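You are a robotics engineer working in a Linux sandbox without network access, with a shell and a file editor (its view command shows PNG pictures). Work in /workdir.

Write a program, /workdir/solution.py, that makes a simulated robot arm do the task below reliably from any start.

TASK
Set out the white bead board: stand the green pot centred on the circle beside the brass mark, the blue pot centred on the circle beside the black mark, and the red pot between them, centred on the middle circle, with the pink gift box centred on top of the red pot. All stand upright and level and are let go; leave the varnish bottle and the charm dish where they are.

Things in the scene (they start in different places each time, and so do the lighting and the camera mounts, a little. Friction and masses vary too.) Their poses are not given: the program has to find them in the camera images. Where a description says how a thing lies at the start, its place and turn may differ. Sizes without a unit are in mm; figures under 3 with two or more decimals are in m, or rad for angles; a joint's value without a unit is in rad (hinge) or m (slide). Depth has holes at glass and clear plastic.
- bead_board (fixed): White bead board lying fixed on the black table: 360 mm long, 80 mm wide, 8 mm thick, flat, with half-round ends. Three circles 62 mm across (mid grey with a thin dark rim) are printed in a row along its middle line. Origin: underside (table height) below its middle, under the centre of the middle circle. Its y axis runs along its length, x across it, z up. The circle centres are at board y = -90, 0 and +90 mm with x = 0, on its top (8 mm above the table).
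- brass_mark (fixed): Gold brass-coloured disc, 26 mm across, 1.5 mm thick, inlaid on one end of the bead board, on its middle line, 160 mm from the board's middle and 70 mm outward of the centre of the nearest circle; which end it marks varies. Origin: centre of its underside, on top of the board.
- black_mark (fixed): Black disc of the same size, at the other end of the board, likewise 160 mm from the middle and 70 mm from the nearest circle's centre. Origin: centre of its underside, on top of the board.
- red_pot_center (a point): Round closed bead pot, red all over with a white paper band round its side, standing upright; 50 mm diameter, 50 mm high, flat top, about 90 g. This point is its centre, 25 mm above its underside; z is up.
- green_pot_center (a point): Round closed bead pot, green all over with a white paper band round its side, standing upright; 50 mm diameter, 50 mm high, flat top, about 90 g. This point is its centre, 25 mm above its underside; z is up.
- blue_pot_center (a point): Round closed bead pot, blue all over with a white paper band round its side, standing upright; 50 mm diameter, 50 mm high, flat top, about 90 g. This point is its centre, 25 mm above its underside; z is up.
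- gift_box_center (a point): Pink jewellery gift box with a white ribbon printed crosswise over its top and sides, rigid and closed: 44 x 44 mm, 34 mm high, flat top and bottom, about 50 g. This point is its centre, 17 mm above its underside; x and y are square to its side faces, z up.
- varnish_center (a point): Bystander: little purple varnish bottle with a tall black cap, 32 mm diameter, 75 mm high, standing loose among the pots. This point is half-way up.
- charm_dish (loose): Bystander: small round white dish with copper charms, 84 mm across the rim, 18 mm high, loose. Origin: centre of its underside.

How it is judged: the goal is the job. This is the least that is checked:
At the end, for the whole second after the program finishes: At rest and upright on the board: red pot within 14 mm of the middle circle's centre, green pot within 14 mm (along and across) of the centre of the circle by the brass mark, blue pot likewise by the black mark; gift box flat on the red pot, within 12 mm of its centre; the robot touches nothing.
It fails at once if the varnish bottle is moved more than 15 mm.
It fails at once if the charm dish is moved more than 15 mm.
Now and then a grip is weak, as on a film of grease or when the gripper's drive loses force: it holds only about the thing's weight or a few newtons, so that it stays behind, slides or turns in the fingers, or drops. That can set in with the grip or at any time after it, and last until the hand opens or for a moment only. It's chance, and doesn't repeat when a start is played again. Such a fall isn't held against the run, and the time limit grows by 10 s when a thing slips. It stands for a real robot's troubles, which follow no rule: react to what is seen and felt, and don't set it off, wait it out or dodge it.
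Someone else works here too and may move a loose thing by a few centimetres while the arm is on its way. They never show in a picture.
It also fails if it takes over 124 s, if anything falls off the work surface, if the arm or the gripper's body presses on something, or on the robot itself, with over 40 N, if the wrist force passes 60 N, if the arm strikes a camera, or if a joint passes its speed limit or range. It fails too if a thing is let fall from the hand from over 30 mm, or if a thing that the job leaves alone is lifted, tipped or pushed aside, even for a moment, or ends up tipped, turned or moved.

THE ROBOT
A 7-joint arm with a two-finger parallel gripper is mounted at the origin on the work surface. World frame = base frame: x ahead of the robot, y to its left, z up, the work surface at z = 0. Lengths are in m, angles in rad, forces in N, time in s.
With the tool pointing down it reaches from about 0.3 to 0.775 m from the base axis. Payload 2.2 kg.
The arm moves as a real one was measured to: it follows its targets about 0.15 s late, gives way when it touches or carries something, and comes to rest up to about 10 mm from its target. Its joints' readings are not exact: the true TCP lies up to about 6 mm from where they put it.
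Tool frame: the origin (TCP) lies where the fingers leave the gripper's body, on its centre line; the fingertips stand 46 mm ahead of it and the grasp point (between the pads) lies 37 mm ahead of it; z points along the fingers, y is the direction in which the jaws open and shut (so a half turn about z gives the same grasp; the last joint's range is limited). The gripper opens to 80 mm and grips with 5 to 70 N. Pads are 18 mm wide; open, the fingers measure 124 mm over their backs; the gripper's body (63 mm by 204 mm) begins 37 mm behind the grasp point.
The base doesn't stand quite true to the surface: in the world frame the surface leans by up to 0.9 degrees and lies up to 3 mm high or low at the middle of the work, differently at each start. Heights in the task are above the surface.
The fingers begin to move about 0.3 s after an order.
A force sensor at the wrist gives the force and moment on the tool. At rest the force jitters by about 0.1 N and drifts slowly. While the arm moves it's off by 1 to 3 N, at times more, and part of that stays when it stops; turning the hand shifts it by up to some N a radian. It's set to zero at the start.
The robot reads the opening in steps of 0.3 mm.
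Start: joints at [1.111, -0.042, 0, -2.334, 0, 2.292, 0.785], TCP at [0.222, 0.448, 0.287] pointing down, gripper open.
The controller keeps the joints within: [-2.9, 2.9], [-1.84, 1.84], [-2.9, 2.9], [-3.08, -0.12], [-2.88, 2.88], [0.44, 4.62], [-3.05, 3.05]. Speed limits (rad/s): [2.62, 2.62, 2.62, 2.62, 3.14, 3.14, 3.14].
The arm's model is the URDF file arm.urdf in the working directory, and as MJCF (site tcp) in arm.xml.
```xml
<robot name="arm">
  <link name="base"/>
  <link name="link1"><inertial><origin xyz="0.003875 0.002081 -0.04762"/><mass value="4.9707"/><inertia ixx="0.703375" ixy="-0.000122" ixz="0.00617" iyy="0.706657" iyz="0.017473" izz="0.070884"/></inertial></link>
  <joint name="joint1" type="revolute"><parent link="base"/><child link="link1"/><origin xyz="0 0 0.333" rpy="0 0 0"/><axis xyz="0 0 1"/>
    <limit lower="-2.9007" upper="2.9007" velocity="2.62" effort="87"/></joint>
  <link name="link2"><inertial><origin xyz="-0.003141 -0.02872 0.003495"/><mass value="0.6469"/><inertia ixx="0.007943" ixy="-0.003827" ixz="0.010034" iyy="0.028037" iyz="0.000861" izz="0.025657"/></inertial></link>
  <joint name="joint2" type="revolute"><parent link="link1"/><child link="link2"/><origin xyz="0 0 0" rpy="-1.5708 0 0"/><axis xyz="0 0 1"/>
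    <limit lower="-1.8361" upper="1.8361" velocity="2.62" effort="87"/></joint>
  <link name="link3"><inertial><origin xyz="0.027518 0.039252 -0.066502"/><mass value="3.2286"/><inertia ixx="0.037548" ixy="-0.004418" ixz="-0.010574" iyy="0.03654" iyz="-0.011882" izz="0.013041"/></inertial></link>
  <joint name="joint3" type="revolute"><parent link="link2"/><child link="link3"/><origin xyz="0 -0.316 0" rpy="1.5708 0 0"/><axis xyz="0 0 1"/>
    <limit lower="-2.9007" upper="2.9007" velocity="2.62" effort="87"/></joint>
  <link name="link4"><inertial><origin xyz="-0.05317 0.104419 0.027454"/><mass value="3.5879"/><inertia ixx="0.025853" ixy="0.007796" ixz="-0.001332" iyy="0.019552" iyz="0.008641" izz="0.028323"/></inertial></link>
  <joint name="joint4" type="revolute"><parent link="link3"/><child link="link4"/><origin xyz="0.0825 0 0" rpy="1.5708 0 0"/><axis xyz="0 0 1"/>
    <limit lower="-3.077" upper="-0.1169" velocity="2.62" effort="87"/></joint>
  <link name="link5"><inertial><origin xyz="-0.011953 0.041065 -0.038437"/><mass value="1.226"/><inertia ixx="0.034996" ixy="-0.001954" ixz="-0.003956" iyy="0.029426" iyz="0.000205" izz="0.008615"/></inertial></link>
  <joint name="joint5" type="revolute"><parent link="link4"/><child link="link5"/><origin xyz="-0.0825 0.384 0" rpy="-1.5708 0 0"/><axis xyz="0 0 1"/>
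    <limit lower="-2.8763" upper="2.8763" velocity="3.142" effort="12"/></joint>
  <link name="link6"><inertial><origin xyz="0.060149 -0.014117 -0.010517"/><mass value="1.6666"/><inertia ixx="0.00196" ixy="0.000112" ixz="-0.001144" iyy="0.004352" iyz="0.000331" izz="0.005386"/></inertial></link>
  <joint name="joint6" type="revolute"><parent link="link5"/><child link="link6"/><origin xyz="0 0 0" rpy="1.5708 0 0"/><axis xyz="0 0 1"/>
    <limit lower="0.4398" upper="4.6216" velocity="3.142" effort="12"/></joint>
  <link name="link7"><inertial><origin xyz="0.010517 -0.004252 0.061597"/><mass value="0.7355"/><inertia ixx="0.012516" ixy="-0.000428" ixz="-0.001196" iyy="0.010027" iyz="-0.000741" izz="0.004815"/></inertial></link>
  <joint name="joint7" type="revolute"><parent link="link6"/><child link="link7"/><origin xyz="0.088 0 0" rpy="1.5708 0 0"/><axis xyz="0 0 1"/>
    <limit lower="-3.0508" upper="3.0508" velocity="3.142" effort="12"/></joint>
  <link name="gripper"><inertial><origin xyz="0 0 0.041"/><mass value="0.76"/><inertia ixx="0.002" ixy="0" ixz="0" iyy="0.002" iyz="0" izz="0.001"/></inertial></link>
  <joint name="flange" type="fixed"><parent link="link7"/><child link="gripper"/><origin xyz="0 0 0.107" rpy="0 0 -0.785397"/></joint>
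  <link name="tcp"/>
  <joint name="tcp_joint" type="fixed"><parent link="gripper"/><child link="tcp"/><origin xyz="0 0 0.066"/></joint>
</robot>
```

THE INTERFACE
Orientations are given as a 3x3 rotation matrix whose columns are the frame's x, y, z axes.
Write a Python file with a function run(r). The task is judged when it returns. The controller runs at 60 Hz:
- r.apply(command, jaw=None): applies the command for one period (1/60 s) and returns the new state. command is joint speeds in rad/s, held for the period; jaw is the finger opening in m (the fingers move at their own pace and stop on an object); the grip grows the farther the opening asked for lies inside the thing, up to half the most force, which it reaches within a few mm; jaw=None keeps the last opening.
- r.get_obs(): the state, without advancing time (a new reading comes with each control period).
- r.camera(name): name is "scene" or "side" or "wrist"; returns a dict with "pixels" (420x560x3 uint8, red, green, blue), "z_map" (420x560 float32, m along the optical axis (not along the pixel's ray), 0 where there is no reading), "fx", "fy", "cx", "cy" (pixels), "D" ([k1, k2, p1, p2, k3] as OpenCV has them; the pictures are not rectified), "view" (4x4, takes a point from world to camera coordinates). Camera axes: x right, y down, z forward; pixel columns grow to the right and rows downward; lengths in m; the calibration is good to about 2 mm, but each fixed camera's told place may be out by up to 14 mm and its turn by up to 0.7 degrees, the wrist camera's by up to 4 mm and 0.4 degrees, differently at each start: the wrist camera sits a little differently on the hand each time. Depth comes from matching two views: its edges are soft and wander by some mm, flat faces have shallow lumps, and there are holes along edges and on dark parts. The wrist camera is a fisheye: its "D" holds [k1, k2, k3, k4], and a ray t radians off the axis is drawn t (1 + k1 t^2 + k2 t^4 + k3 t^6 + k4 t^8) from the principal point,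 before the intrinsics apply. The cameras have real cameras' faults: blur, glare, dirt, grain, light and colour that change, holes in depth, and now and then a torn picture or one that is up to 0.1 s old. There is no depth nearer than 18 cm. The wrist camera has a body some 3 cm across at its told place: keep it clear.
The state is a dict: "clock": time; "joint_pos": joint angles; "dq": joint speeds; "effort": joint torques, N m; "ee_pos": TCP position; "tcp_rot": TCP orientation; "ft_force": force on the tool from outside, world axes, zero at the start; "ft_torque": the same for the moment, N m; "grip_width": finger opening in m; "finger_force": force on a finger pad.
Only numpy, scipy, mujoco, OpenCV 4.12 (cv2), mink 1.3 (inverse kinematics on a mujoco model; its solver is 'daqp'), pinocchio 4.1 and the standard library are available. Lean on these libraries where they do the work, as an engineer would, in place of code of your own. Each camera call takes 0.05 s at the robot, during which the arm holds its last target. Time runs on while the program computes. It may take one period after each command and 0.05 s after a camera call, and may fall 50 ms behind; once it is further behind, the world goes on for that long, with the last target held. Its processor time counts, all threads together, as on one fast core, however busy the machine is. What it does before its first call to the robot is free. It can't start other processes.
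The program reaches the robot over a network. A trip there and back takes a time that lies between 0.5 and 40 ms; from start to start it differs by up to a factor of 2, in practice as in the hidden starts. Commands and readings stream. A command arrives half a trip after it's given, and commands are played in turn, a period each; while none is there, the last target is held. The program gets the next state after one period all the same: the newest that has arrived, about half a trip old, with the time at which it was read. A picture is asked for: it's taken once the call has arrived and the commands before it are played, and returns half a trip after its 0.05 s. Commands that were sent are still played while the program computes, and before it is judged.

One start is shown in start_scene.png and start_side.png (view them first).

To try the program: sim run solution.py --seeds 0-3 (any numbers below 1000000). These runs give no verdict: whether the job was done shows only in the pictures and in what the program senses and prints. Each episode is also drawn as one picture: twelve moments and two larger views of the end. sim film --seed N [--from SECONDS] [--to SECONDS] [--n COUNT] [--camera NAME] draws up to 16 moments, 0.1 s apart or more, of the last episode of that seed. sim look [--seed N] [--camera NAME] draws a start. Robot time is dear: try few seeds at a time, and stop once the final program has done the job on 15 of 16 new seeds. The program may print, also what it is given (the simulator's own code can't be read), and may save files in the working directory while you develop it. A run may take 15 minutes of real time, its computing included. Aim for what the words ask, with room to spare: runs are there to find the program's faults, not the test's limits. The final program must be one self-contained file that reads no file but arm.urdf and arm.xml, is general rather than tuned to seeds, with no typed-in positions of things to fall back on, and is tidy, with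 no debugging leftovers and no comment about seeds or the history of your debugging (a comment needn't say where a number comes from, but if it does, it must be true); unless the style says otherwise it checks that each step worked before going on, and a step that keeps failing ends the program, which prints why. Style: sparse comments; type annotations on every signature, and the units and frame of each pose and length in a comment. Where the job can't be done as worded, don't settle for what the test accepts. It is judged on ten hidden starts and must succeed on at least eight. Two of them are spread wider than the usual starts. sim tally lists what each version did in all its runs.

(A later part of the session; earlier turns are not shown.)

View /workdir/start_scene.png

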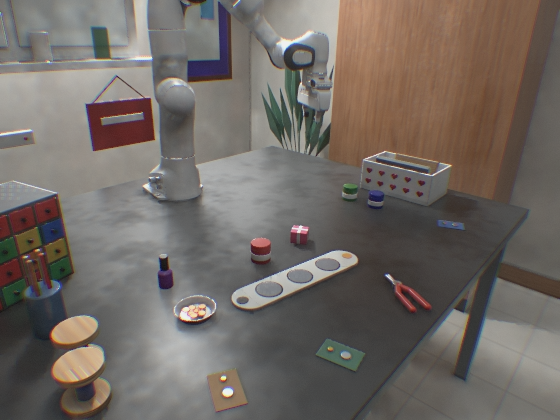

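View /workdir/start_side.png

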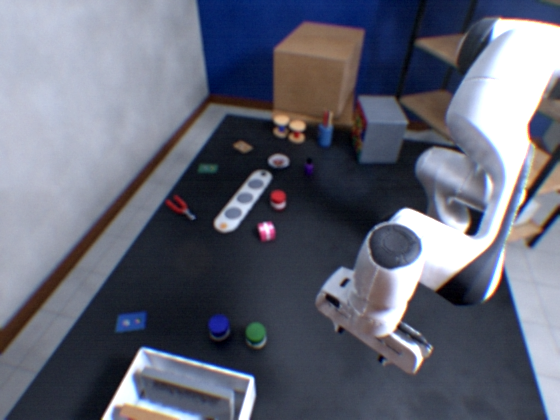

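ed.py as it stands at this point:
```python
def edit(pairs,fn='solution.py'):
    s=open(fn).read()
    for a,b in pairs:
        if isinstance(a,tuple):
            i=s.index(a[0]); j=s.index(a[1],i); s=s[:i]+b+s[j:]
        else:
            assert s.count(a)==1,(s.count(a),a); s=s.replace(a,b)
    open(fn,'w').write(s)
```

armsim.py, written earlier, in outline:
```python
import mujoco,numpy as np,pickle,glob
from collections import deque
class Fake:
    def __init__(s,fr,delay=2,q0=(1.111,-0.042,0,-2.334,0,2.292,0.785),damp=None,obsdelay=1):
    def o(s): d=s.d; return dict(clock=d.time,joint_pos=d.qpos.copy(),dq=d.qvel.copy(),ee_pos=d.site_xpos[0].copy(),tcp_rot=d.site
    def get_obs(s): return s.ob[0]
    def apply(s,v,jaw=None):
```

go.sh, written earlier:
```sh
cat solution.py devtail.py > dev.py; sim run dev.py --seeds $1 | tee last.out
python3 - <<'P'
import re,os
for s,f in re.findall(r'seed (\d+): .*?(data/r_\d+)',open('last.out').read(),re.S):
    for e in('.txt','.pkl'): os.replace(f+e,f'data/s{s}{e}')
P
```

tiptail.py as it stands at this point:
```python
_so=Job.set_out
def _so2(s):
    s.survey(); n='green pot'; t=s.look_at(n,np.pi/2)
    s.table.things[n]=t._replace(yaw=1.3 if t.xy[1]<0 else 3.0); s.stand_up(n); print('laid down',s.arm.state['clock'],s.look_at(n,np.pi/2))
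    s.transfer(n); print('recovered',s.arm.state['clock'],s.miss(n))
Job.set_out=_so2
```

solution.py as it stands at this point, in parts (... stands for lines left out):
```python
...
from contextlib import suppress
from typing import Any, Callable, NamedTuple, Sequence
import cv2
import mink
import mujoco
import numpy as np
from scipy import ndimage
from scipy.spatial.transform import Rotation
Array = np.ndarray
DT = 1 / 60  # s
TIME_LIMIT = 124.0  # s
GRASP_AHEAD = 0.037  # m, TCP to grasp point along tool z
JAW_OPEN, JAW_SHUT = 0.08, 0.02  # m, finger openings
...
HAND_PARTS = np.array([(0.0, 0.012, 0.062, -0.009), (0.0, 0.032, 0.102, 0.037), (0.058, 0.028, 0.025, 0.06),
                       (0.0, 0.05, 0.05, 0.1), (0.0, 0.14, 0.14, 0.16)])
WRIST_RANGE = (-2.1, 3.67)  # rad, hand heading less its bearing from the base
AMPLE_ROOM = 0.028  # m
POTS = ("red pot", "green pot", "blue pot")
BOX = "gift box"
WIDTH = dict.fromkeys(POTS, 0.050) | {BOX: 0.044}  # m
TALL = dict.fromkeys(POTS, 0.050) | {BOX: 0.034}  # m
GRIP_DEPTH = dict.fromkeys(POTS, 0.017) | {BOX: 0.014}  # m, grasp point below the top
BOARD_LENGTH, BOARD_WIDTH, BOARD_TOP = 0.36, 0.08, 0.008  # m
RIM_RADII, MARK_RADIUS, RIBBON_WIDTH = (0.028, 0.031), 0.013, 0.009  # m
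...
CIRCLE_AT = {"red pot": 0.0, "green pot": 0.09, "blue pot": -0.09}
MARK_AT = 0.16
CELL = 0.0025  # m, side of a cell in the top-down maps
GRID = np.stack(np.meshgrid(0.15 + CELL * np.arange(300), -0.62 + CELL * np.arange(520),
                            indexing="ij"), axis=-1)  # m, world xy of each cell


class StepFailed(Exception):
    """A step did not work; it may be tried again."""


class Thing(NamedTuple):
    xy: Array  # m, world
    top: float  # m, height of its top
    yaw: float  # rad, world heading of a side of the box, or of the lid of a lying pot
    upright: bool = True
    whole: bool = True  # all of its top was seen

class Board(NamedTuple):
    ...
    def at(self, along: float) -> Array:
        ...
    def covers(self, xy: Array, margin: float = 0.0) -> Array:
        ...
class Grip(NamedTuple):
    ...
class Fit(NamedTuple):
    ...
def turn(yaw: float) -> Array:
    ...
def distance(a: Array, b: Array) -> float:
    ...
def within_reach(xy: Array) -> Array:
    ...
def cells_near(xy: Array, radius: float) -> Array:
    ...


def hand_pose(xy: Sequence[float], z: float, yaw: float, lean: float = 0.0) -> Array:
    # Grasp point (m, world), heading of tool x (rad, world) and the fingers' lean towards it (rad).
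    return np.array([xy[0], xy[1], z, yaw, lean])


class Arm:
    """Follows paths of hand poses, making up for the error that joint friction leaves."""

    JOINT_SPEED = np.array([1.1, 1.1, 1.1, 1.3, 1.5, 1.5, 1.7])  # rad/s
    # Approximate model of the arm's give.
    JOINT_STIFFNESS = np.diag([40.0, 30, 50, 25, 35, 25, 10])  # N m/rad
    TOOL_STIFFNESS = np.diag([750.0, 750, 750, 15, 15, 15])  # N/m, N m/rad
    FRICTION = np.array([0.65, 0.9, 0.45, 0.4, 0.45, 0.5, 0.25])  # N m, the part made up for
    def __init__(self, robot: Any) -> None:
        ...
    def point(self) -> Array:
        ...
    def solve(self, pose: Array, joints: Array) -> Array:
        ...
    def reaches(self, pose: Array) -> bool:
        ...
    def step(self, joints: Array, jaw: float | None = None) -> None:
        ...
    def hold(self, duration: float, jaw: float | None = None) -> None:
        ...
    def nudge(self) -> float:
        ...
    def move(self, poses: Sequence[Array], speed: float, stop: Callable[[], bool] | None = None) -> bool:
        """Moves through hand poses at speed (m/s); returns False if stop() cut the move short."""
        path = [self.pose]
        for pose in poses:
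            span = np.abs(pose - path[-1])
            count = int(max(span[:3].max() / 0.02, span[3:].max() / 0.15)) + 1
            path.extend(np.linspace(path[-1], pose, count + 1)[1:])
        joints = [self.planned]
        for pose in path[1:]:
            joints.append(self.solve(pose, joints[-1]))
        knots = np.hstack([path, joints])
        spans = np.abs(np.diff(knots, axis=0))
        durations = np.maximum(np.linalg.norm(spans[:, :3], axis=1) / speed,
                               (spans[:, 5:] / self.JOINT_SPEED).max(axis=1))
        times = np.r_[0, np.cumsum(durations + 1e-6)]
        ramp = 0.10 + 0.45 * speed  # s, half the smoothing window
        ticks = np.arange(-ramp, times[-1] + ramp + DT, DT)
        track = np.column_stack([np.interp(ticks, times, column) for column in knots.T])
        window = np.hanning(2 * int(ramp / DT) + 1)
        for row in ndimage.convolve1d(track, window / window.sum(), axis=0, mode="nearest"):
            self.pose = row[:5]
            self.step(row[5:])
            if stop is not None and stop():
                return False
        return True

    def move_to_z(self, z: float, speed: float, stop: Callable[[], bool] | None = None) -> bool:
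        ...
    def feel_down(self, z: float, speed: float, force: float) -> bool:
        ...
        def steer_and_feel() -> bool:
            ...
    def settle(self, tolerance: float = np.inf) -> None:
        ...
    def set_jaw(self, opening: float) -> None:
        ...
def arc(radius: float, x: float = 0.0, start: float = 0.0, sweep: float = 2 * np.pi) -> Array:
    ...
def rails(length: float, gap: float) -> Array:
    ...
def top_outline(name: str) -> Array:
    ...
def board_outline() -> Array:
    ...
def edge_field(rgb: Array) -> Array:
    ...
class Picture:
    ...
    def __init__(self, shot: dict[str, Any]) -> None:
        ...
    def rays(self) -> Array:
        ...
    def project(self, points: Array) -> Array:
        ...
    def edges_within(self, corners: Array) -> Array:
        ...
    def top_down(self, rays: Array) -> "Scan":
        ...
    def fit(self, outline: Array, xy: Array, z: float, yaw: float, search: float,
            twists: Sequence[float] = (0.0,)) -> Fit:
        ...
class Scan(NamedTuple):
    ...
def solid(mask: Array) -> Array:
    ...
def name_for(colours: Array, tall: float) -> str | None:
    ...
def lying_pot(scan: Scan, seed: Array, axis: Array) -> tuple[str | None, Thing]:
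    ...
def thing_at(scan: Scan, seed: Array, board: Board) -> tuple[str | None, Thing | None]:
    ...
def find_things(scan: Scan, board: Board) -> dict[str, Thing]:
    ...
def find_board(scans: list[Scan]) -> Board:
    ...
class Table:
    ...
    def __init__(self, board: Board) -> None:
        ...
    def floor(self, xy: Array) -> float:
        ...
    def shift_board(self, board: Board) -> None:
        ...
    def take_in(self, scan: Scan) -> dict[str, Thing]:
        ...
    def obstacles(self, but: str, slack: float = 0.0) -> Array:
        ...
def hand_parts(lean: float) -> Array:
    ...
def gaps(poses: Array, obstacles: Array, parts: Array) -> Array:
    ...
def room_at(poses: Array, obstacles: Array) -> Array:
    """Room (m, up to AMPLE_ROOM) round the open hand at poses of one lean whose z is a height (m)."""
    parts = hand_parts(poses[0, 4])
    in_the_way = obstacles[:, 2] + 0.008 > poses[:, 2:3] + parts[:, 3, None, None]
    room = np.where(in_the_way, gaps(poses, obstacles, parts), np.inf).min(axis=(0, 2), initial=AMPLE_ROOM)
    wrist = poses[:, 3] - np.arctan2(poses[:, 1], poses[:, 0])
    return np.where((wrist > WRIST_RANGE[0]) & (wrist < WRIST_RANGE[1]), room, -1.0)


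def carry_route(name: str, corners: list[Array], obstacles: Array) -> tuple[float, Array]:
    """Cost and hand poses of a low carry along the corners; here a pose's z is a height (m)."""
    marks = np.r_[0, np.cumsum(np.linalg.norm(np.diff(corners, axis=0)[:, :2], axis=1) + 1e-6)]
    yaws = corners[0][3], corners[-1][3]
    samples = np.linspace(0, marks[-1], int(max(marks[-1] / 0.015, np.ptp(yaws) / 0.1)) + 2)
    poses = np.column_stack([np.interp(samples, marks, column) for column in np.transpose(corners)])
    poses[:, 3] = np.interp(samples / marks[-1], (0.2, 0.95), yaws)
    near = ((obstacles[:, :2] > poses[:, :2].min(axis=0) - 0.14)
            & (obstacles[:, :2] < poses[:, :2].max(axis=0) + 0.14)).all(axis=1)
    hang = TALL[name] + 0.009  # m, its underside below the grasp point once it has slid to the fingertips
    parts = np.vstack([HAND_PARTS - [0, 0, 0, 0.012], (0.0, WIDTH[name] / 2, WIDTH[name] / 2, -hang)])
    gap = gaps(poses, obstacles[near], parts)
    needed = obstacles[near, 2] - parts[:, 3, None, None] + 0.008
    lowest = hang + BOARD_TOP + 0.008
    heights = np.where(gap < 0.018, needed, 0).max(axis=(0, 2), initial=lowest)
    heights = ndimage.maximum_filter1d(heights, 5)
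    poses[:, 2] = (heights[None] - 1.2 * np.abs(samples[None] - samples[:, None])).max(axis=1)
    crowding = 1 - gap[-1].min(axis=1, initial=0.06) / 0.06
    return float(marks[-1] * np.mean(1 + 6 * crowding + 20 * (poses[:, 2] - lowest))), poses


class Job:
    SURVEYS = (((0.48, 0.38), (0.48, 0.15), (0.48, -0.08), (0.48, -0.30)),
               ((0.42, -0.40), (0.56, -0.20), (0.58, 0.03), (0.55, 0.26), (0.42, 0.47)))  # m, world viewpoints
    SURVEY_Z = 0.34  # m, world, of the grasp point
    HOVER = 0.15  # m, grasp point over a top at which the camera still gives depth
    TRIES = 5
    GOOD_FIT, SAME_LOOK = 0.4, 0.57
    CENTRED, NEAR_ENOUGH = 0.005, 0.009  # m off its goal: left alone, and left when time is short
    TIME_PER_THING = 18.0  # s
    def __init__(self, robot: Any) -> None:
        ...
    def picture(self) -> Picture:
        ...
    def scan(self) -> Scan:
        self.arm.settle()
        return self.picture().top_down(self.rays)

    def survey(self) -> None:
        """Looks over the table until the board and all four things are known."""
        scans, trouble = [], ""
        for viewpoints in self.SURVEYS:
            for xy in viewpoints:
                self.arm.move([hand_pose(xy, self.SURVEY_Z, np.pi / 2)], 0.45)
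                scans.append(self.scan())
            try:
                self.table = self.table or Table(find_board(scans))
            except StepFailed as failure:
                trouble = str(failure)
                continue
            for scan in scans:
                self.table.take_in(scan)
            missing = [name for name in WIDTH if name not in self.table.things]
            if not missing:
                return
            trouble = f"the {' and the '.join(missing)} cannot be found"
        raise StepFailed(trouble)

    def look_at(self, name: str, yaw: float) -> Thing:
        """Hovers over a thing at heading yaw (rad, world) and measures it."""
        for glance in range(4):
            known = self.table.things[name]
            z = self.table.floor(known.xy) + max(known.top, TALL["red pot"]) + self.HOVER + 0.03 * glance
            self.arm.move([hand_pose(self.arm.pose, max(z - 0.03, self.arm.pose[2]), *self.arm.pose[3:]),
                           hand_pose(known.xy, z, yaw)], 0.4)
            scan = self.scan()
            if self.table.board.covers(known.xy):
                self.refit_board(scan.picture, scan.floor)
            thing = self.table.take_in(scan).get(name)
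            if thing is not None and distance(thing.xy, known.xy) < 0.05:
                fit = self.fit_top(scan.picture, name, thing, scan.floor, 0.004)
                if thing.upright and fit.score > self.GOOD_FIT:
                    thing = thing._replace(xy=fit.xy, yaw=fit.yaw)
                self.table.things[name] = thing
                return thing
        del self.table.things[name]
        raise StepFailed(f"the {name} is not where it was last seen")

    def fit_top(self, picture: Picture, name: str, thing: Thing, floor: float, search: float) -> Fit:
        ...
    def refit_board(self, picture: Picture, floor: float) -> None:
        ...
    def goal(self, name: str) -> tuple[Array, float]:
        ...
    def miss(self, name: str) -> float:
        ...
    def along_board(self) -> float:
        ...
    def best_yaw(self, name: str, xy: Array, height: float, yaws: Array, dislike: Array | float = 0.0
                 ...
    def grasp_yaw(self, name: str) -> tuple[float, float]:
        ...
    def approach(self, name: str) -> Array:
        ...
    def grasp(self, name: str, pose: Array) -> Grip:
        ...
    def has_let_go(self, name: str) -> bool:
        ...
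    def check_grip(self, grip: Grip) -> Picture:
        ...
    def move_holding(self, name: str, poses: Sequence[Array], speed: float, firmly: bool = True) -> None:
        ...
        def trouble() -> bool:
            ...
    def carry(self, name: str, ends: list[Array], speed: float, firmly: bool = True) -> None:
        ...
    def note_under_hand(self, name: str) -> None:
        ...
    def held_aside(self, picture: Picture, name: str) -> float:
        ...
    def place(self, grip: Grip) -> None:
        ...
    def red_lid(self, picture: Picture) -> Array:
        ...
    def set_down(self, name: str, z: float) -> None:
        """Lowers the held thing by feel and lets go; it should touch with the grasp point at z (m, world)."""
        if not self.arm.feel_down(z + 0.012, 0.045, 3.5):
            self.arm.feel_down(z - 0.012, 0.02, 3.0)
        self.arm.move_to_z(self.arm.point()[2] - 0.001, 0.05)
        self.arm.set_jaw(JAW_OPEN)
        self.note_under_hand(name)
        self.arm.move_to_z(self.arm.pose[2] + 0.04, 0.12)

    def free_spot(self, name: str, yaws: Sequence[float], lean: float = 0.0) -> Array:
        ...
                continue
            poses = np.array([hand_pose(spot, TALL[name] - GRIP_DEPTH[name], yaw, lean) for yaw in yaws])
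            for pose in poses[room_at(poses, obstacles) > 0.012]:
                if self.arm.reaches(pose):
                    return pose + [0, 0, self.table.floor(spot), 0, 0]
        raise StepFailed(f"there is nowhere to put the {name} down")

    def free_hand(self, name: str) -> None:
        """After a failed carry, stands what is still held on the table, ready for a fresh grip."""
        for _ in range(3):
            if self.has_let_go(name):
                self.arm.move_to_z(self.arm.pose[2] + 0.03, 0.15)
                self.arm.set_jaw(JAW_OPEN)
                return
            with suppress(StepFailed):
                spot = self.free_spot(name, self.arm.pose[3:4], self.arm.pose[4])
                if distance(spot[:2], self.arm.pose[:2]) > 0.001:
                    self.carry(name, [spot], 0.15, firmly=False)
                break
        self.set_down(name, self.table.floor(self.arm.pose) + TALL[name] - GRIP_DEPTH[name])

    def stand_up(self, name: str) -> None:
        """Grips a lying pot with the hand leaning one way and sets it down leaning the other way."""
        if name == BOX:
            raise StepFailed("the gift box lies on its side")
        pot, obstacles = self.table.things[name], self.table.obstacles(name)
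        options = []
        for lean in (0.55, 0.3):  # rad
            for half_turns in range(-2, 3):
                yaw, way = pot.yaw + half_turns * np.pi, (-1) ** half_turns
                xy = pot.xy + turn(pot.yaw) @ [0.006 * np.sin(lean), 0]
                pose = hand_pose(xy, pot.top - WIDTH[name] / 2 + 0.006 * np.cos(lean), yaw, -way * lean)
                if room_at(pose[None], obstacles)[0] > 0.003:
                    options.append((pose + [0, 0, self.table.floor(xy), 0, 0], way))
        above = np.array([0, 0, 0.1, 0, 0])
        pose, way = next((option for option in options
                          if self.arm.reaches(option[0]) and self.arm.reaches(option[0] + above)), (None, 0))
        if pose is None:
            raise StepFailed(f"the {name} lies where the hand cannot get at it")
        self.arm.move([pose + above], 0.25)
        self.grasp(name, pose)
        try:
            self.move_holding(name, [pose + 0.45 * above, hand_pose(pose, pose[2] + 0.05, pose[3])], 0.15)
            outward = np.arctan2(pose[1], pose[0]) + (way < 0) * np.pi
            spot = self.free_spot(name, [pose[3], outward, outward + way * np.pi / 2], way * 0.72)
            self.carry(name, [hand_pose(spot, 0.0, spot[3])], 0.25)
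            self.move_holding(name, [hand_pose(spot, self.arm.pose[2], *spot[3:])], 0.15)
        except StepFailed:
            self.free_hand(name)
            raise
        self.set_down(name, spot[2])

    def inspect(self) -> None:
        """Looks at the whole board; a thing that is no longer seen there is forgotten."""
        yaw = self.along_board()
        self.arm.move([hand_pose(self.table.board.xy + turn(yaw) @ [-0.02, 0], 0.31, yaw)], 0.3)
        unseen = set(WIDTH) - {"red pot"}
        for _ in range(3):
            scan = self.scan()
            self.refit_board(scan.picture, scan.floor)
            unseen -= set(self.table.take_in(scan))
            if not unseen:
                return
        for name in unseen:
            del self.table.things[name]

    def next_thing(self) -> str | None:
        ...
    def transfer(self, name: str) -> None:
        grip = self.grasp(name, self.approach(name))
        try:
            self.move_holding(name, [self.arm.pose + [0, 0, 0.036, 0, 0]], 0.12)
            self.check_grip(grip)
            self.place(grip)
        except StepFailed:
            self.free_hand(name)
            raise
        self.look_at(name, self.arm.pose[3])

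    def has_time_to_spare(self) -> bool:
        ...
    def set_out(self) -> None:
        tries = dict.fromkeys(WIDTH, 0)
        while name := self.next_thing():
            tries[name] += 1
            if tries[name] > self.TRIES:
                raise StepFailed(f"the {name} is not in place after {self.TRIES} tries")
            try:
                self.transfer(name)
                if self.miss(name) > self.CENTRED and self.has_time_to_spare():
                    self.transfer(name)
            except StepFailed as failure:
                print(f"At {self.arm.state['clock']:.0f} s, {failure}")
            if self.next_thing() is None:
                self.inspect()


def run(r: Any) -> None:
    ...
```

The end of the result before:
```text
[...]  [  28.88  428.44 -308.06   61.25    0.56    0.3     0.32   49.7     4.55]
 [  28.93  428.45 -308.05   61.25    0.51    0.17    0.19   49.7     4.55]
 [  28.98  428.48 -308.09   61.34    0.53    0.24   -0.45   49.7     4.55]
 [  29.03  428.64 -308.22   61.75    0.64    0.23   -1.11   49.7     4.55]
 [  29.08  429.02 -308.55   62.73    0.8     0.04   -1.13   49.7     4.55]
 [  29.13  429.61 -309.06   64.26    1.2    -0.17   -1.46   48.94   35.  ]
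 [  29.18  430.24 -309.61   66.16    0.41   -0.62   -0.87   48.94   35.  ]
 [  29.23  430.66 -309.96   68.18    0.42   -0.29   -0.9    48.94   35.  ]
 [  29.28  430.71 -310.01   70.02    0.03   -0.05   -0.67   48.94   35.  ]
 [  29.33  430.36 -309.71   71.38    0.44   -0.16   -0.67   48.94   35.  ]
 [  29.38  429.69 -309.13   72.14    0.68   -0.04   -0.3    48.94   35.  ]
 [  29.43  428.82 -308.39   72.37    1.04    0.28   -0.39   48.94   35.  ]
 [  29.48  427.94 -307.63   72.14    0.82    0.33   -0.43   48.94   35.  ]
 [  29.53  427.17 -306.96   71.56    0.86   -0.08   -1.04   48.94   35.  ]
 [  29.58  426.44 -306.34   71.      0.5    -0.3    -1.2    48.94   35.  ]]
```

```bash
cd /workdir; python3 - <<'E'
from ed import edit
edit([
("        if not self.arm.feel_down(z + 0.012, 0.045, 3.5):","        if self.arm.pose[2] < z + 0.015 or not self.arm.feel_down(z + 0.012, 0.045, 3.5):"),
(("    def free_hand(","    def stand_up("),'''    def free_hand(self, name: str, origin: Array) -> None:
        """After a failed carry from the hand pose `origin`, puts down what is still held for a fresh grip."""
        spot = origin
        for _ in range(4):
            if self.has_let_go(name):
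                self.arm.move_to_z(self.arm.pose[2] + 0.03, 0.15)
                self.arm.set_jaw(JAW_OPEN)
                return
            if distance(spot[:2], self.arm.pose[:2]) < 0.004:
                self.set_down(name, spot[2])
                return
            with suppress(StepFailed):
                spot = self.free_spot(name, self.arm.pose[3:4], self.arm.pose[4])
                if distance(spot[:2], self.arm.pose[:2]) > 0.001:
                    self.carry(name, [spot], 0.15, firmly=False)
        raise GaveUp(f"the {name} cannot be put down safely")

'''),
("            self.free_hand(name)\n            raise\n        self.set_down","            self.free_hand(name, pose)\n            raise\n        self.set_down"),
("            self.free_hand(name)\n","            self.free_hand(name, pose)\n"),
("        grip = self.grasp(name, self.approach(name))","        pose = self.approach(name)\n        grip = self.grasp(name, pose)"),
("[self.arm.pose + [0, 0, 0.036, 0, 0]]","[pose + [0, 0, 0.036, 0, 0]]"),
("class Thing(",'''class GaveUp(Exception):
    """A step keeps failing, which ends the program."""


class Thing('''),
("raise StepFailed(trouble)","raise GaveUp(trouble)"),
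('raise StepFailed(f"the {name} is not in place','raise GaveUp(f"the {name} is not in place'),
('    except StepFailed as failure:\n        print(f"Stopped','    except (GaveUp, StepFailed) as failure:\n        print(f"Stopped'),
('''        return self.picture().top_down(self.rays)''','''        for _ in range(3):
            with suppress(StepFailed):
                return self.picture().top_down(self.rays)
        return self.picture().top_down(self.rays)'''),
])
edit([("s.transfer(n); print('recovered',s.arm.state['clock'],s.miss(n))","_so(s)")],'tiptail.py')
E
bash go.sh 17 tiptail.py; head -40 data/s17.txt
```

```text
seed 17: ran (39.13 s, 0.78 s of it while the program computed)
  peaks (forces smoothed over 0.04 s; joint_speed as a share of its limit): {'wrist_N': 4.28, 'joint_speed': 0.55}
  printed:
    laid down 22.0917 Thing(xy=array([0.5, 0.1]), top=0.050538524985313416, yaw=-0.1321928388303489, upright=False, whole=True)
    At 38 s, the hand pose [0.5 0.1 0.2 1.1 0.2] is out of reach
    At 38 s, the hand pose [0.5 0.1 0.2 1.1 0.2] is out of reach
    At 38 s, the hand pose [0.5 0.1 0.2 1.1 0.2] is out of reach
    At 38 s, the hand pose [0.5 0.1 0.2 1.1 0.2] is out of reach
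    At 38 s, the hand pose [0.5 0.1 0.2 1.1 0.2] is out of reach
    Stopped: the green pot is not in place after 5 tries
    data/r_16943899 peak 4.8 at 36.0
seed 17 drawn, picture: /workdir/pics/film_17_17.png
1 run
8.7 #5 fit_top green pot sc 0.78 xy [520.3  58.3] d [-0.8 -1.1] top 50.4 floor 4.6
13.8 #6 grasp ahead 0.2 yaw 172 room 28 w 49.2
16.3 #6 move_holding zmax 85 err [ 0.4 -0.2 -0.9]
17.1 #6 move_holding zmax 80 err [-2.5 -0.7 -1.4]
18.5 #6 move_holding zmax 80 err [ 0.7 -2.1 -3.8]
22.1 #6 set_down released 2.2 above nominal
24.2 #7 fit_top green pot sc 0.36 xy [520.5  67. ] d [-0.3  2.9] top 50.5 floor 4.7
25.3 #8 fit_top green pot sc 0.35 xy [520.7  67.5] d [-0.2  3.6] top 50.6 floor 4.8
30.1 #9 grasp ahead -0.6 yaw -8 room 28 w 48.9
31.7 #9 move_holding zmax 85 err [-1.2  0.7 -2. ]
32.6 #9 move_holding zmax 80 err [-2.1 -0.2 -1.2]
34.1 #9 move_holding zmax 80 err [-4.9 -0.4 -5.5]
37.6 #9 set_down released 1.5 above nominal
```

```bash
cd /workdir; python3 - <<'E'
from ed import edit
edit([
('''max(z - 0.03, self.arm.pose[2]), *self.arm.pose[3:]),
                           hand_pose(known.xy, z, yaw)], 0.4)''','''max(z - 0.03, self.arm.pose[2]), self.arm.pose[3]),
                           hand_pose(known.xy * min(1.0, 0.74 / np.linalg.norm(known.xy)), z, yaw)], 0.4)'''),
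("class Arm:",'''def feasible_yaws(poses: Array) -> Array:
    # The headings (rad, world) of hand poses, kept within the last joint's range.
    bearings = np.arctan2(poses[:, 1], poses[:, 0])
    return np.clip(poses[:, 3], bearings + WRIST_RANGE[0], bearings + WRIST_RANGE[1])


class Arm:'''),
("        path = [self.pose]\n","        path = self.pose[None]\n"),
("            path.extend(np.linspace(path[-1], pose, count + 1)[1:])\n","            path = np.vstack([path, np.linspace(path[-1], pose, count + 1)[1:]])\n        path[:, 3] = feasible_yaws(path)\n"),
('''    wrist = poses[:, 3] - np.arctan2(poses[:, 1], poses[:, 0])
    return np.where((wrist > WRIST_RANGE[0]) & (wrist < WRIST_RANGE[1]), room, -1.0)''','''    return np.where(feasible_yaws(poses) == poses[:, 3], room, -1.0)'''),
("(0.2, 0.95), yaws)\n","(0.2, 0.95), yaws)\n    poses[:, 3] = feasible_yaws(poses)\n"),
])
from solution import *
from armsim import Fake
a=Arm(Fake(np.ones(7)))
for z in(.02,.1,.2,.25,.31,.34):
    ok=[r for r in np.arange(.24,.84,.01) if a.reaches(hand_pose((r*.7,r*.714),z,1.5))]; print(z,round(ok[0],2),round(ok[-1],2))
for r in(.33,.5,.76):
  for z in(.02,.22): print([a.reaches(hand_pose((r*np.cos(b),r*np.sin(b)),z,b+w)) for b in(-.6,.8) for w in WRIST_RANGE],end='')
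E
bash go.sh 17 tiptail.py; grep -E "MISS|LOOK|grasp" data/s17.txt
```

```text
0.02 0.29 0.8
0.1 0.32 0.8
0.2 0.3 0.8
0.25 0.28 0.79
0.31 0.24 0.78
0.34 0.24 0.77
[False, False, True, True][False, False, True, True][True, True, True, True][True, True, True, True][True, True, True, True][True, True, True, True]seed 17: stopped at 117.77 s: the program stopped with an error, or used up its computing time (117.77 s, 1.74 s of it while the program computed)
  peaks (forces smoothed over 0.04 s; joint_speed as a share of its limit): {'wrist_N': 4.34, 'joint_speed': 0.55}
  printed:
    Traceback (most recent call last):
      File "/workdir/dev.py", line 1018, in run
        _pk.dump((R.rec,L),open(fn+'.pkl','wb'))
        ~~~~~~~~^^^^^^^^^^^^^^^^^^^^^^^^^^^^^^^^
    OSError: [Errno 27] File too large
    laid down 22.0667 Thing(xy=array([0.5, 0.1]), top=0.0504855215549469, yaw=-0.17275427560775397, upright=False, whole=True)
    At 48 s, the green pot slipped or was knocked
    At 86 s, the blue pot slipped or was knocked
    Done, mm off centre: red pot 3.9, green pot 4.4, blue pot 3.9, gift box 3.1
    data/r_17040750 peak 12.4 at 96.8
seed 17 drawn, picture: /workdir/pics/film_18_17.png
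1 run
13.8 #6 grasp ahead 0.2 yaw 172 room 28 w 49.2
30.3 #9 grasp ahead -0.6 yaw -7 room 28 w 48.9
44.5 #12 grasp ahead -0.1 yaw 86 room 28 w 49.2
53.0 #15 grasp ahead 0.0 yaw 86 room 28 w 49.2
54.1 #16 LOOK green pot 0.94
56.2 #17 LOOK green pot 0.78
62.1 #18 transfer green pot MISS 2.9 [2.2 1.8]
68.0 #21 grasp ahead -0.6 yaw 86 room 28 w 49.2
69.0 #22 LOOK red pot 0.96
70.4 #23 LOOK red pot 0.83
76.4 #24 transfer red pot MISS 3.9 [2.7 2.9]
82.5 #27 grasp ahead -0.8 yaw 86 room 28 w 49.2
90.9 #30 grasp ahead -0.5 yaw 86 room 28 w 49.2
92.0 #31 LOOK blue pot 0.96
93.9 #32 LOOK blue pot 0.80
99.8 #33 transfer blue pot MISS 4.1 [2.4 3.3]
106.0 #36 grasp ahead -1.0 yaw 62 room 28 w 43.9
107.1 #37 LOOK gift box 0.96
109.7 #38 LOOK gift box 0.76
116.4 #39 transfer gift box MISS 2.1 [0.7 2. ]
```

```bash
cd /workdir; cat > off4.py <<'E'
from solution import *
import pickle,re
np.set_printoptions(precision=1,suppress=True,linewidth=170)
for sd in(11,12,13):
    rec,_=pickle.load(open(f'data/s{sd}.pkl','rb')); P=[Picture(r[1]) for r in rec]; rays=P[0].rays(); b0=find_board([p.top_down(rays) for p in P[1:5]])
    for i,n,m in re.findall(r'#(\d+) transfer (\w+ pot) MISS (.*)',open(f'data/s{sd}.txt').read()):
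        i=int(i); fl=P[i].top_down(rays).floor+.008; p=P[i-1]; O=board_outline(); tw=np.radians(np.arange(-2.5,2.6,.5))
        g=lambda f:Board(f.xy,f.yaw).at(CIRCLE_AT[n])
        f0=p.fit(O,b0.xy,fl,b0.yaw,.015,tw); loc=O[np.abs(O[:,0]-CIRCLE_AT[n])<.04]-[CIRCLE_AT[n],0,0]
        print(sd,n,m,[(round(f.score,2),(f.xy-g(f0))*1e3) for f in [p.fit(loc,g(f0),fl+dz,f0.yaw,.015) for dz in(-.003,0,.003)]],[round(p.fit(O,b0.xy,fl+dz,b0.yaw,.015,tw).score,2) for dz in(-.004,-.002,0,.002,.004)])
E
python3 off4.py
```

```text
11 blue pot 3.4 [-1.2 -3.2] [(0.85, array([-1.5, -0.3])), (0.91, array([0., 0.])), (0.83, array([1.5, 0.3]))] [0.33, 0.38, 0.41, 0.4, 0.34]
11 red pot 3.2 [2.5 2. ] [(0.63, array([ 3.1, -2.2])), (0.76, array([0., 0.])), (0.87, array([-1.2,  1. ]))] [0.24, 0.26, 0.31, 0.35, 0.36]
11 green pot 1.5 [ 0.8 -1.3] [(0.62, array([ 2.2, -2.7])), (0.78, array([-0.2, -0.7])), (0.9, array([-1.9,  1.2]))] [0.24, 0.26, 0.31, 0.34, 0.34]
12 green pot 3.4 [2.  2.7] [(0.71, array([ 2., -1.])), (0.87, array([0., 0.])), (0.89, array([-1.9,  1.7]))] [0.3, 0.34, 0.37, 0.38, 0.36]
12 red pot 2.7 [-0.1  2.7] [(0.67, array([ 2.4, -2.5])), (0.84, array([-0.1, -0.7])), (0.88, array([-1.3,  0.9]))] [0.29, 0.33, 0.36, 0.36, 0.34]
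12 blue pot 1.6 [-0.6  1.5] [(0.68, array([ 2.5, -1.8])), (0.84, array([0., 0.])), (0.89, array([-1.3,  0.9]))] [0.23, 0.28, 0.33, 0.34, 0.31]
13 blue pot 3.3 [-2.5 -2.1] [(0.74, array([-1.6, -1.2])), (0.89, array([0., 0.])), (0.91, array([2.2, 0.4]))] [0.29, 0.34, 0.38, 0.39, 0.36]
13 green pot 3.5 [1.8 3. ] [(0.65, array([ 2.5, -2.4])), (0.81, array([-0.1, -0.7])), (0.86, array([-1.3,  0.9]))] [0.21, 0.24, 0.29, 0.31, 0.3]
13 red pot 2.8 [-0.1  2.8] [(0.65, array([ 1.9, -1.6])), (0.81, array([0., 0.])), (0.84, array([-2. ,  0.9]))] [0.22, 0.25, 0.3, 0.31, 0.29]
```

```bash
cd /workdir; python3 - <<'E'
from ed import edit
edit([("        path[:, 3] = feasible_yaws(path)\n",'''        radii = np.linalg.norm(path[:, :2], axis=1, keepdims=True)  # m from the base axis
        path[:, :2] *= np.maximum(min(self.INNER_REACH, radii[0, 0], radii[-1, 0]) / radii, 1.0)
        path[:, 3] = feasible_yaws(path)
'''),("    # Approximate model","    INNER_REACH = 0.335  # m from the base axis\n    # Approximate model")])
edit([("_pk.dump((R.rec,L)","[c.update(z_map=c['z_map'].astype(np.float16)) for _,c,_ in R.rec]; _pk.dump((R.rec[:54],L)")],'devtail.py')
E
sed -n '/^class Table/,/^def hand_parts/p;/^class Job/,$p' solution.py; awk 'length>120' solution.py
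```

```text
class Table:
    """What is known of the table: its surface, the board, the four things and all else on it."""

    def __init__(self, board: Board) -> None:
        self.board = board
        self.things: dict[str, Thing] = {}
        self.clutter = np.zeros(GRID.shape[:2], np.float32)  # m, heights
        self.floors: list[tuple[Array, float]] = []  # m, world: camera place and the table's z under it

    def floor(self, xy: Array) -> float:
        # World z (m) of the surface at xy (m, world), as seen from the nearest viewpoint.
        return min(self.floors, key=lambda seen: distance(seen[0], np.r_[xy[:2], 0.28]))[1]

    def shift_board(self, board: Board) -> None:
        """Takes a new measurement of the board; what stands on it keeps its place on it."""
        for name, thing in self.things.items():
            if self.board.covers(thing.xy):
                xy = board.xy + turn(board.yaw - self.board.yaw) @ (thing.xy - self.board.xy)
                self.things[name] = thing._replace(xy=xy)
        self.board = board

    def take_in(self, scan: Scan) -> dict[str, Thing]:
        self.floors.insert(0, (scan.picture.eye, scan.floor))
        found = find_things(scan, self.board)
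        rest = scan.heights.copy()
        for name, thing in found.items():
            known = self.things.get(name)
            if thing.whole or known is None or distance(known.xy, thing.xy) > 0.02:
                self.things[name] = thing
            self.clutter[cells_near(thing.xy, 0.045)] = 0
        for thing in (*self.things.values(), *found.values()):
            rest[cells_near(thing.xy, 0.038 if thing.upright else 0.045)] = 0
        self.clutter = np.where(rest < 0.012, 0, np.fmax(self.clutter, rest))
        return found

    def obstacles(self, but: str, slack: float = 0.0) -> Array:
        """Rows of world x, y and height (m) covering all that stands on the table but one thing.
        Things not yet on the board count as `slack` (m) wider, in case they have been moved."""
        standing = self.clutter > 0.0135
        labels, _ = ndimage.label(ndimage.binary_dilation(standing, iterations=2))
        standing &= np.bincount(labels[standing], minlength=labels.max() + 1)[labels] >= 12
        heights = self.clutter * standing
        # The bottle's black cap may give no depth, so nothing as tall as its body counts as lower than it.
        heights = np.where(heights > 0.033, np.maximum(heights, 0.077), heights)
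        for name, thing in self.things.items():
            if name != but:
                radius = 0.025 if name in POTS and thing.upright else 0.031  # m
                taken = cells_near(thing.xy, radius + slack * (not self.board.covers(thing.xy)))
                heights[taken] = np.maximum(heights[taken], thing.top)
        heights = ndimage.maximum_filter(heights, 3)[::3, ::3]
        return np.column_stack([GRID[::3, ::3][heights > 0], heights[heights > 0]])


def hand_parts(lean: float) -> Array:
class Job:
    SURVEYS = (((0.48, 0.38), (0.48, 0.15), (0.48, -0.08), (0.48, -0.30)),
               ((0.42, -0.40), (0.56, -0.20), (0.58, 0.03), (0.55, 0.26), (0.42, 0.47)))  # m, world viewpoints
    SURVEY_Z = 0.34  # m, world, of the grasp point
    HOVER = 0.15  # m, grasp point over a top at which the camera still gives depth
    TRIES = 5
    GOOD_FIT, SAME_LOOK = 0.4, 0.57
    CENTRED, NEAR_ENOUGH = 0.005, 0.009  # m off its goal: left alone, and left when time is short
    TIME_PER_THING = 18.0  # s

    def __init__(self, robot: Any) -> None:
        self.robot = robot
        self.arm = Arm(robot)
        self.rays = self.picture().rays()
        self.table: Table | None = None

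    def picture(self) -> Picture:
        return Picture(self.robot.camera("wrist"))

    def scan(self) -> Scan:
        self.arm.settle()
        for _ in range(3):
            with suppress(StepFailed):
                return self.picture().top_down(self.rays)
        return self.picture().top_down(self.rays)

    def survey(self) -> None:
        """Looks over the table until the board and all four things are known."""
        scans, trouble = [], ""
        for viewpoints in self.SURVEYS:
            for xy in viewpoints:
                self.arm.move([hand_pose(xy, self.SURVEY_Z, np.pi / 2)], 0.45)
                scans.append(self.scan())
            try:
                self.table = self.table or Table(find_board(scans))
            except StepFailed as failure:
                trouble = str(failure)
                continue
            for scan in scans:
                self.table.take_in(scan)
            missing = [name for name in WIDTH if name not in self.table.things]
            if not missing:
                return
            trouble = f"the {' and the '.join(missing)} cannot be found"
        raise GaveUp(trouble)

    def look_at(self, name: str, yaw: float) -> Thing:
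        """Hovers over a thing at heading yaw (rad, world) and measures it."""
        for glance in range(4):
            known = self.table.things[name]
            z = self.table.floor(known.xy) + max(known.top, TALL["red pot"]) + self.HOVER + 0.03 * glance
            self.arm.move([hand_pose(self.arm.pose, max(z - 0.03, self.arm.pose[2]), self.arm.pose[3]),
                           hand_pose(known.xy * min(1.0, 0.74 / np.linalg.norm(known.xy)), z, yaw)], 0.4)
            scan = self.scan()
            if self.table.board.covers(known.xy):
                self.refit_board(scan.picture, scan.floor)
            thing = self.table.take_in(scan).get(name)
            if thing is not None and distance(thing.xy, known.xy) < 0.05:
                fit = self.fit_top(scan.picture, name, thing, scan.floor, 0.004)
                if thing.upright and fit.score > self.GOOD_FIT:
                    thing = thing._replace(xy=fit.xy, yaw=fit.yaw)
                self.table.things[name] = thing
                return thing
        del self.table.things[name]
        raise StepFailed(f"the {name} is not where it was last seen")

    def fit_top(self, picture: Picture, name: str, thing: Thing, floor: float, search: float) -> Fit:
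        # floor: m, world z of the table; search: m either way.
        twists = np.radians(np.arange(-8, 8.1, 1.0)) if name == BOX else (0.0,)
        return picture.fit(top_outline(name), thing.xy, floor + thing.top, thing.yaw, search, twists)

    def refit_board(self, picture: Picture, floor: float) -> None:
        # floor: m, world z of the table.
        board = self.table.board
        fit = picture.fit(board_outline(), board.xy, floor + BOARD_TOP, board.yaw, 0.015,
                          np.radians(np.arange(-2.5, 2.6, 0.5)))
        if fit.score > self.GOOD_FIT / 3:
            self.table.shift_board(Board(fit.xy, fit.yaw))

    def goal(self, name: str) -> tuple[Array, float]:
        # Where a thing belongs (m, world) and the height (m) of what it stands on there.
        if name == BOX:
            return self.table.things["red pot"].xy, BOARD_TOP + TALL["red pot"]
        return self.table.board.at(CIRCLE_AT[name]), BOARD_TOP

    def miss(self, name: str) -> float:
        # How far (m) a thing was last seen from its goal; infinite if it is not upright at the right height.
        thing, (xy, support) = self.table.things[name], self.goal(name)
        return distance(thing.xy, xy) if thing.upright and abs(thing.top - TALL[name] - support) < 0.006 else np.inf

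    def along_board(self) -> float:
        # Heading (rad, world) at which the jaws open across the board.
        return self.table.board.yaw % np.pi

    def best_yaw(self, name: str, xy: Array, height: float, yaws: Array, dislike: Array | float = 0.0
                 ) -> tuple[float, float]:
        """The best heading (rad, world) for the hand on a thing at xy (m, world) and height (m), and its room (m)."""
        room = room_at(np.array([hand_pose(xy, height, yaw) for yaw in yaws]), self.table.obstacles(name))
        best = np.argmax(room + 2 * np.minimum(room, 0.012) - 0.004 * np.abs(yaws - self.along_board()) - dislike)
        return float(yaws[best]), float(room[best])

    def grasp_yaw(self, name: str) -> tuple[float, float]:
        thing = self.table.things[name]
        height = thing.top - GRIP_DEPTH[name]  # m
        if name != BOX:
            return self.best_yaw(name, thing.xy, height, self.along_board() + np.radians(np.arange(-240, 181, 5)))
        # Where room is short the box is taken askew, and the closing fingers square it up.
        sides, skews = np.radians(np.meshgrid(np.arange(-270, 361, 90), np.arange(-20, 21, 5))).reshape(2, -1)
        return self.best_yaw(name, thing.xy, height, thing.yaw + sides + skews, 0.11 * np.abs(skews))

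    def approach(self, name: str) -> Array:
        """Brings the open hand to just over a thing; returns the hand pose that grasps it."""
        before = None
        for _ in range(4):
            thing = self.look_at(name, self.grasp_yaw(name)[0])
            if not thing.upright:
                self.stand_up(name)
                continue
            yaw, room = self.grasp_yaw(name)
            if room < 0.001:
                raise StepFailed(f"there is no room for the hand at the {name}")
            top = self.table.floor(thing.xy) + thing.top  # m, world z
            self.arm.move([hand_pose(thing.xy, top + 0.13, yaw), hand_pose(thing.xy, top + 0.032, yaw)],
                          0.25 if room > 0.02 else 0.1)
            self.arm.settle()
            fit = self.fit_top(self.picture(), name, thing, top - thing.top, 0.03)
            if fit.score > self.GOOD_FIT and distance(fit.xy, thing.xy) < 0.012:
                return hand_pose(fit.xy, top - GRIP_DEPTH[name], yaw + fit.yaw - thing.yaw)
            # Glare can hide the outline; two depth pictures that agree will do instead.
            if before is not None and distance(before.xy, thing.xy) < 0.004:
                return hand_pose(thing.xy, top - GRIP_DEPTH[name], yaw)
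            before = thing
        raise StepFailed(f"the {name} does not keep still and upright")

    def grasp(self, name: str, pose: Array) -> Grip:
        """Comes down to a hand pose and closes the fingers on a thing."""
        self.arm.move([pose + [0, 0, 0.042, 0, 0]], 0.08)
        if self.arm.feel_down(pose[2], 0.05, 6.0):
            raise StepFailed(f"the fingers met something on the way down to the {name}")
        self.arm.settle(0.002)
        self.arm.set_jaw(JAW_SHUT)
        if not -0.005 < self.arm.state["grip_width"] - WIDTH[name] < 0.014:
            self.arm.set_jaw(JAW_OPEN)
            raise StepFailed(f"the fingers did not close squarely on the {name}")
        picture, point, axes = self.picture(), self.arm.point(), self.arm.state["tcp_rot"]
        hull = np.array([(x, y, z - GRIP_DEPTH[name]) for x, y, _ in top_outline(name)
                         for z in (0, TALL[name])])  # m from the grasp point, tool axes
        corners = picture.project(point + hull @ axes.T)
        return Grip(name, float((pose[:3] - point) @ axes[:, 0]), corners, picture.edges_within(corners))

    def has_let_go(self, name: str) -> bool:
        return bool(self.arm.state["grip_width"] < WIDTH[name] - 0.006)

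    def check_grip(self, grip: Grip) -> Picture:
        """Makes sure that the thing still sits in the fingers as it was gripped."""
        for _ in range(2):
            picture = self.picture()
            if picture.edges_within(grip.corners) @ grip.edges > self.SAME_LOOK:
                return picture
        raise StepFailed(f"the {grip.name} has shifted in the fingers")

    def move_holding(self, name: str, poses: Sequence[Array], speed: float, firmly: bool = True) -> None:
        """Moves at speed (m/s), stopping at a drop, a knock or, if `firmly`, a weakening grip."""
        resting = self.arm.state["ft_force"]  # N, world

        def trouble() -> bool:
            state = self.arm.state
            return bool(self.has_let_go(name) or distance(state["ft_force"], resting) > 10.0
                        or firmly and state["finger_force"] < 15.0)

        arrived = self.arm.move(poses, speed, trouble)
        self.arm.settle()
        self.note_under_hand(name)
        if not arrived or trouble():
            raise StepFailed(f"the {name} slipped or was knocked")

    def carry(self, name: str, ends: list[Array], speed: float, firmly: bool = True) -> None:
        """Carries a thing at speed (m/s), low and round obstacles, to the handiest of some hand poses."""
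        obstacles, start = self.table.obstacles(name, slack=0.015), self.arm.pose
        routes = []
        for end in ends:
            routes.append(carry_route(name, [start, end], obstacles))
            length = distance(start[:2], end[:2])
            if length < 0.12:
                continue
            sideways = np.array([start[1] - end[1], end[0] - start[0], 0, 0, 0]) / length
            vias = [start + share * (end - start) + swerve * sideways
                    for share in (0.25, 0.75) for swerve in (-0.16, -0.08, 0.08, 0.16)]
            routes += [carry_route(name, [start, via, end], obstacles) for via in vias if within_reach(via[:2])]
        poses = min(routes, key=lambda route: route[0])[1]
        poses[:, 2] += np.linspace(self.table.floor(poses[0]), self.table.floor(poses[-1]), len(poses))
        if poses[0, 2] > start[2] + 0.012:
            self.move_holding(name, poses[:1], 0.15, firmly)
        self.move_holding(name, poses, speed, firmly)

    def note_under_hand(self, name: str) -> None:
        point = self.arm.point()
        top = point[2] + GRIP_DEPTH[name] - self.table.floor(point)
        self.table.things[name] = Thing(point[:2], top, self.arm.pose[3])

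    def held_aside(self, picture: Picture, name: str) -> float:
        """How far (m) along tool y the camera sees the held thing from the grasp point."""
        point = self.arm.point()
        top = point[2] + GRIP_DEPTH[name]  # m, world z
        fit = max((picture.fit(top_outline(name), point[:2], top - slid, self.arm.pose[3], 0.006)
                   for slid in np.arange(-0.004, 0.009, 0.002)), key=lambda fit: fit.score)
        if fit.score < self.GOOD_FIT / 2:
            return 0.0
        return float((fit.xy - point[:2]) @ self.arm.state["tcp_rot"][:2, 1])

    def place(self, grip: Grip) -> None:
        name = grip.name
        xy, support = self.goal(name)
        height = support + TALL[name] - GRIP_DEPTH[name]  # m, of the grasp point
        yaw, room = self.best_yaw(name, xy, height, self.along_board() + np.radians(np.arange(-180, 91, 5)))
        if room < 0.001:
            raise StepFailed(f"there is no room for the hand where the {name} belongs")
        # From just beside the goal, one picture shows both it and the held thing.
        near, far = sorted((xy + turn(yaw) @ [-0.02, side] for side in (-0.075, 0.075)), key=np.linalg.norm)
        self.carry(name, [hand_pose(spot, 0.0, yaw) for spot in ([near, far] if within_reach(far) else [near])], 0.25)
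        picture = self.check_grip(grip)
        offset = [grip.ahead, self.held_aside(picture, name)]  # m, tool frame
        if name == BOX:
            xy = self.red_lid(picture)
        else:
            self.refit_board(picture, self.table.floor(xy))
            xy = self.goal(name)[0]
        xy = xy - self.arm.state["tcp_rot"][:2, :2] @ offset
        z = self.table.floor(xy) + height  # m, world
        ride = max(self.arm.pose[2], z + 0.03)
        if ride > self.arm.pose[2] + 0.005:
            self.move_holding(name, [hand_pose(self.arm.pose, ride, yaw)], 0.15)
        self.move_holding(name, [hand_pose(xy, ride, yaw)], 0.15, firmly=False)
        self.set_down(name, z)

    def red_lid(self, picture: Picture) -> Array:
        # Middle of the red pot's lid (m, world), which must still be where it was put.
        pot = self.table.things["red pot"]
        fit = self.fit_top(picture, "red pot", pot, self.table.floor(pot.xy), 0.045)
        if fit.score < self.GOOD_FIT:
            return pot.xy
        if distance(fit.xy, pot.xy) > 0.015:
            self.table.things["red pot"] = pot._replace(xy=fit.xy)
            raise StepFailed("the red pot has been moved")
        return fit.xy

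    def set_down(self, name: str, z: float) -> None:
        """Lowers the held thing by feel and lets go; it should touch with the grasp point at z (m, world)."""
        if self.arm.pose[2] < z + 0.015 or not self.arm.feel_down(z + 0.012, 0.045, 3.5):
            self.arm.feel_down(z - 0.012, 0.02, 3.0)
        self.arm.move_to_z(self.arm.point()[2] - 0.001, 0.05)
        self.arm.set_jaw(JAW_OPEN)
        self.note_under_hand(name)
        self.arm.move_to_z(self.arm.pose[2] + 0.04, 0.12)

    def free_spot(self, name: str, yaws: Sequence[float], lean: float = 0.0) -> Array:
        """The nearest hand pose, at one of the headings (rad, world), that stands a thing on bare table."""
        here, obstacles = self.arm.pose, self.table.obstacles(name)
        spots = here[:2] + 0.02 * (np.indices((25, 25)).reshape(2, -1).T - 12)  # m, world
        spots = spots[within_reach(spots) & (spots[:, 0] > 0.3) & ~self.table.board.covers(spots, 0.04)]
        spots = spots[np.argsort(np.linalg.norm(spots - here[:2], axis=1))]
        for spot in spots:
            if np.linalg.norm(obstacles[:, :2] - spot, axis=1).min(initial=1.0) < 0.055:
                continue
            poses = np.array([hand_pose(spot, TALL[name] - GRIP_DEPTH[name], yaw, lean) for yaw in yaws])
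            for pose in poses[room_at(poses, obstacles) > 0.012]:
                if self.arm.reaches(pose):
                    return pose + [0, 0, self.table.floor(spot), 0, 0]
        raise StepFailed(f"there is nowhere to put the {name} down")

    def free_hand(self, name: str, origin: Array) -> None:
        """After a failed carry from the hand pose `origin`, puts down what is still held for a fresh grip."""
        spot = origin
        for _ in range(4):
            if self.has_let_go(name):
                self.arm.move_to_z(self.arm.pose[2] + 0.03, 0.15)
                self.arm.set_jaw(JAW_OPEN)
                return
            if distance(spot[:2], self.arm.pose[:2]) < 0.004:
                self.set_down(name, spot[2])
                return
            with suppress(StepFailed):
                spot = self.free_spot(name, self.arm.pose[3:4], self.arm.pose[4])
                if distance(spot[:2], self.arm.pose[:2]) > 0.001:
                    self.carry(name, [spot], 0.15, firmly=False)
        raise GaveUp(f"the {name} cannot be put down safely")

    def stand_up(self, name: str) -> None:
        """Grips a lying pot with the hand leaning one way and sets it down leaning the other way."""
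        if name == BOX:
            raise StepFailed("the gift box lies on its side")
        pot, obstacles = self.table.things[name], self.table.obstacles(name)
        options = []
        for lean in (0.55, 0.3):  # rad
            for half_turns in range(-2, 3):
                yaw, way = pot.yaw + half_turns * np.pi, (-1) ** half_turns
                xy = pot.xy + turn(pot.yaw) @ [0.006 * np.sin(lean), 0]
                pose = hand_pose(xy, pot.top - WIDTH[name] / 2 + 0.006 * np.cos(lean), yaw, -way * lean)
                if room_at(pose[None], obstacles)[0] > 0.003:
                    options.append((pose + [0, 0, self.table.floor(xy), 0, 0], way))
        above = np.array([0, 0, 0.1, 0, 0])
        pose, way = next((option for option in options
                          if self.arm.reaches(option[0]) and self.arm.reaches(option[0] + above)), (None, 0))
        if pose is None:
            raise StepFailed(f"the {name} lies where the hand cannot get at it")
        self.arm.move([pose + above], 0.25)
        self.grasp(name, pose)
        try:
            self.move_holding(name, [pose + 0.45 * above, hand_pose(pose, pose[2] + 0.05, pose[3])], 0.15)
            outward = np.arctan2(pose[1], pose[0]) + (way < 0) * np.pi
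            spot = self.free_spot(name, [pose[3], outward, outward + way * np.pi / 2], way * 0.72)
            self.carry(name, [hand_pose(spot, 0.0, spot[3])], 0.25)
            self.move_holding(name, [hand_pose(spot, self.arm.pose[2], *spot[3:])], 0.15)
        except StepFailed:
            self.free_hand(name, pose)
            raise
        self.set_down(name, spot[2])

    def inspect(self) -> None:
        """Looks at the whole board; a thing that is no longer seen there is forgotten."""
        yaw = self.along_board()
        self.arm.move([hand_pose(self.table.board.xy + turn(yaw) @ [-0.02, 0], 0.31, yaw)], 0.3)
        unseen = set(WIDTH) - {"red pot"}
        for _ in range(3):
            scan = self.scan()
            self.refit_board(scan.picture, scan.floor)
            unseen -= set(self.table.take_in(scan))
            if not unseen:
                return
        for name in unseen:
            del self.table.things[name]

    def next_thing(self) -> str | None:
        if self.table is None or len(self.table.things) < len(WIDTH):
            self.survey()
        pots = [name for name in POTS if self.miss(name) > self.NEAR_ENOUGH]
        if not pots:
            return BOX if self.miss(BOX) > self.NEAR_ENOUGH else None
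        return min(pots, key=lambda name: distance(self.table.things[name].xy, self.arm.pose[:2])
                   - 100 * min(self.grasp_yaw(name)[1], 0.012))

    def transfer(self, name: str) -> None:
        pose = self.approach(name)
        grip = self.grasp(name, pose)
        try:
            self.move_holding(name, [pose + [0, 0, 0.036, 0, 0]], 0.12)
            self.check_grip(grip)
            self.place(grip)
        except StepFailed:
            self.free_hand(name, pose)
            raise
        self.look_at(name, self.arm.pose[3])

    def has_time_to_spare(self) -> bool:
        left = sum(self.miss(name) > self.NEAR_ENOUGH for name in WIDTH)
        return bool(self.arm.state["clock"] + (left + 2) * self.TIME_PER_THING < TIME_LIMIT)

    def set_out(self) -> None:
        tries = dict.fromkeys(WIDTH, 0)
        while name := self.next_thing():
            tries[name] += 1
            if tries[name] > self.TRIES:
                raise GaveUp(f"the {name} is not in place after {self.TRIES} tries")
            try:
                self.transfer(name)
                if self.miss(name) > self.CENTRED and self.has_time_to_spare():
                    self.transfer(name)
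            except StepFailed as failure:
                print(f"At {self.arm.state['clock']:.0f} s, {failure}")
            if self.next_thing() is None:
                self.inspect()


def run(r: Any) -> None:
    cv2.setNumThreads(1)
    job = Job(r)
    try:
        job.set_out()
    except (GaveUp, StepFailed) as failure:
        print(f"Stopped: {failure}")
    else:
        print("Done, mm off centre: " + ", ".join(f"{name} {1000 * job.miss(name):.1f}" for name in WIDTH))
```

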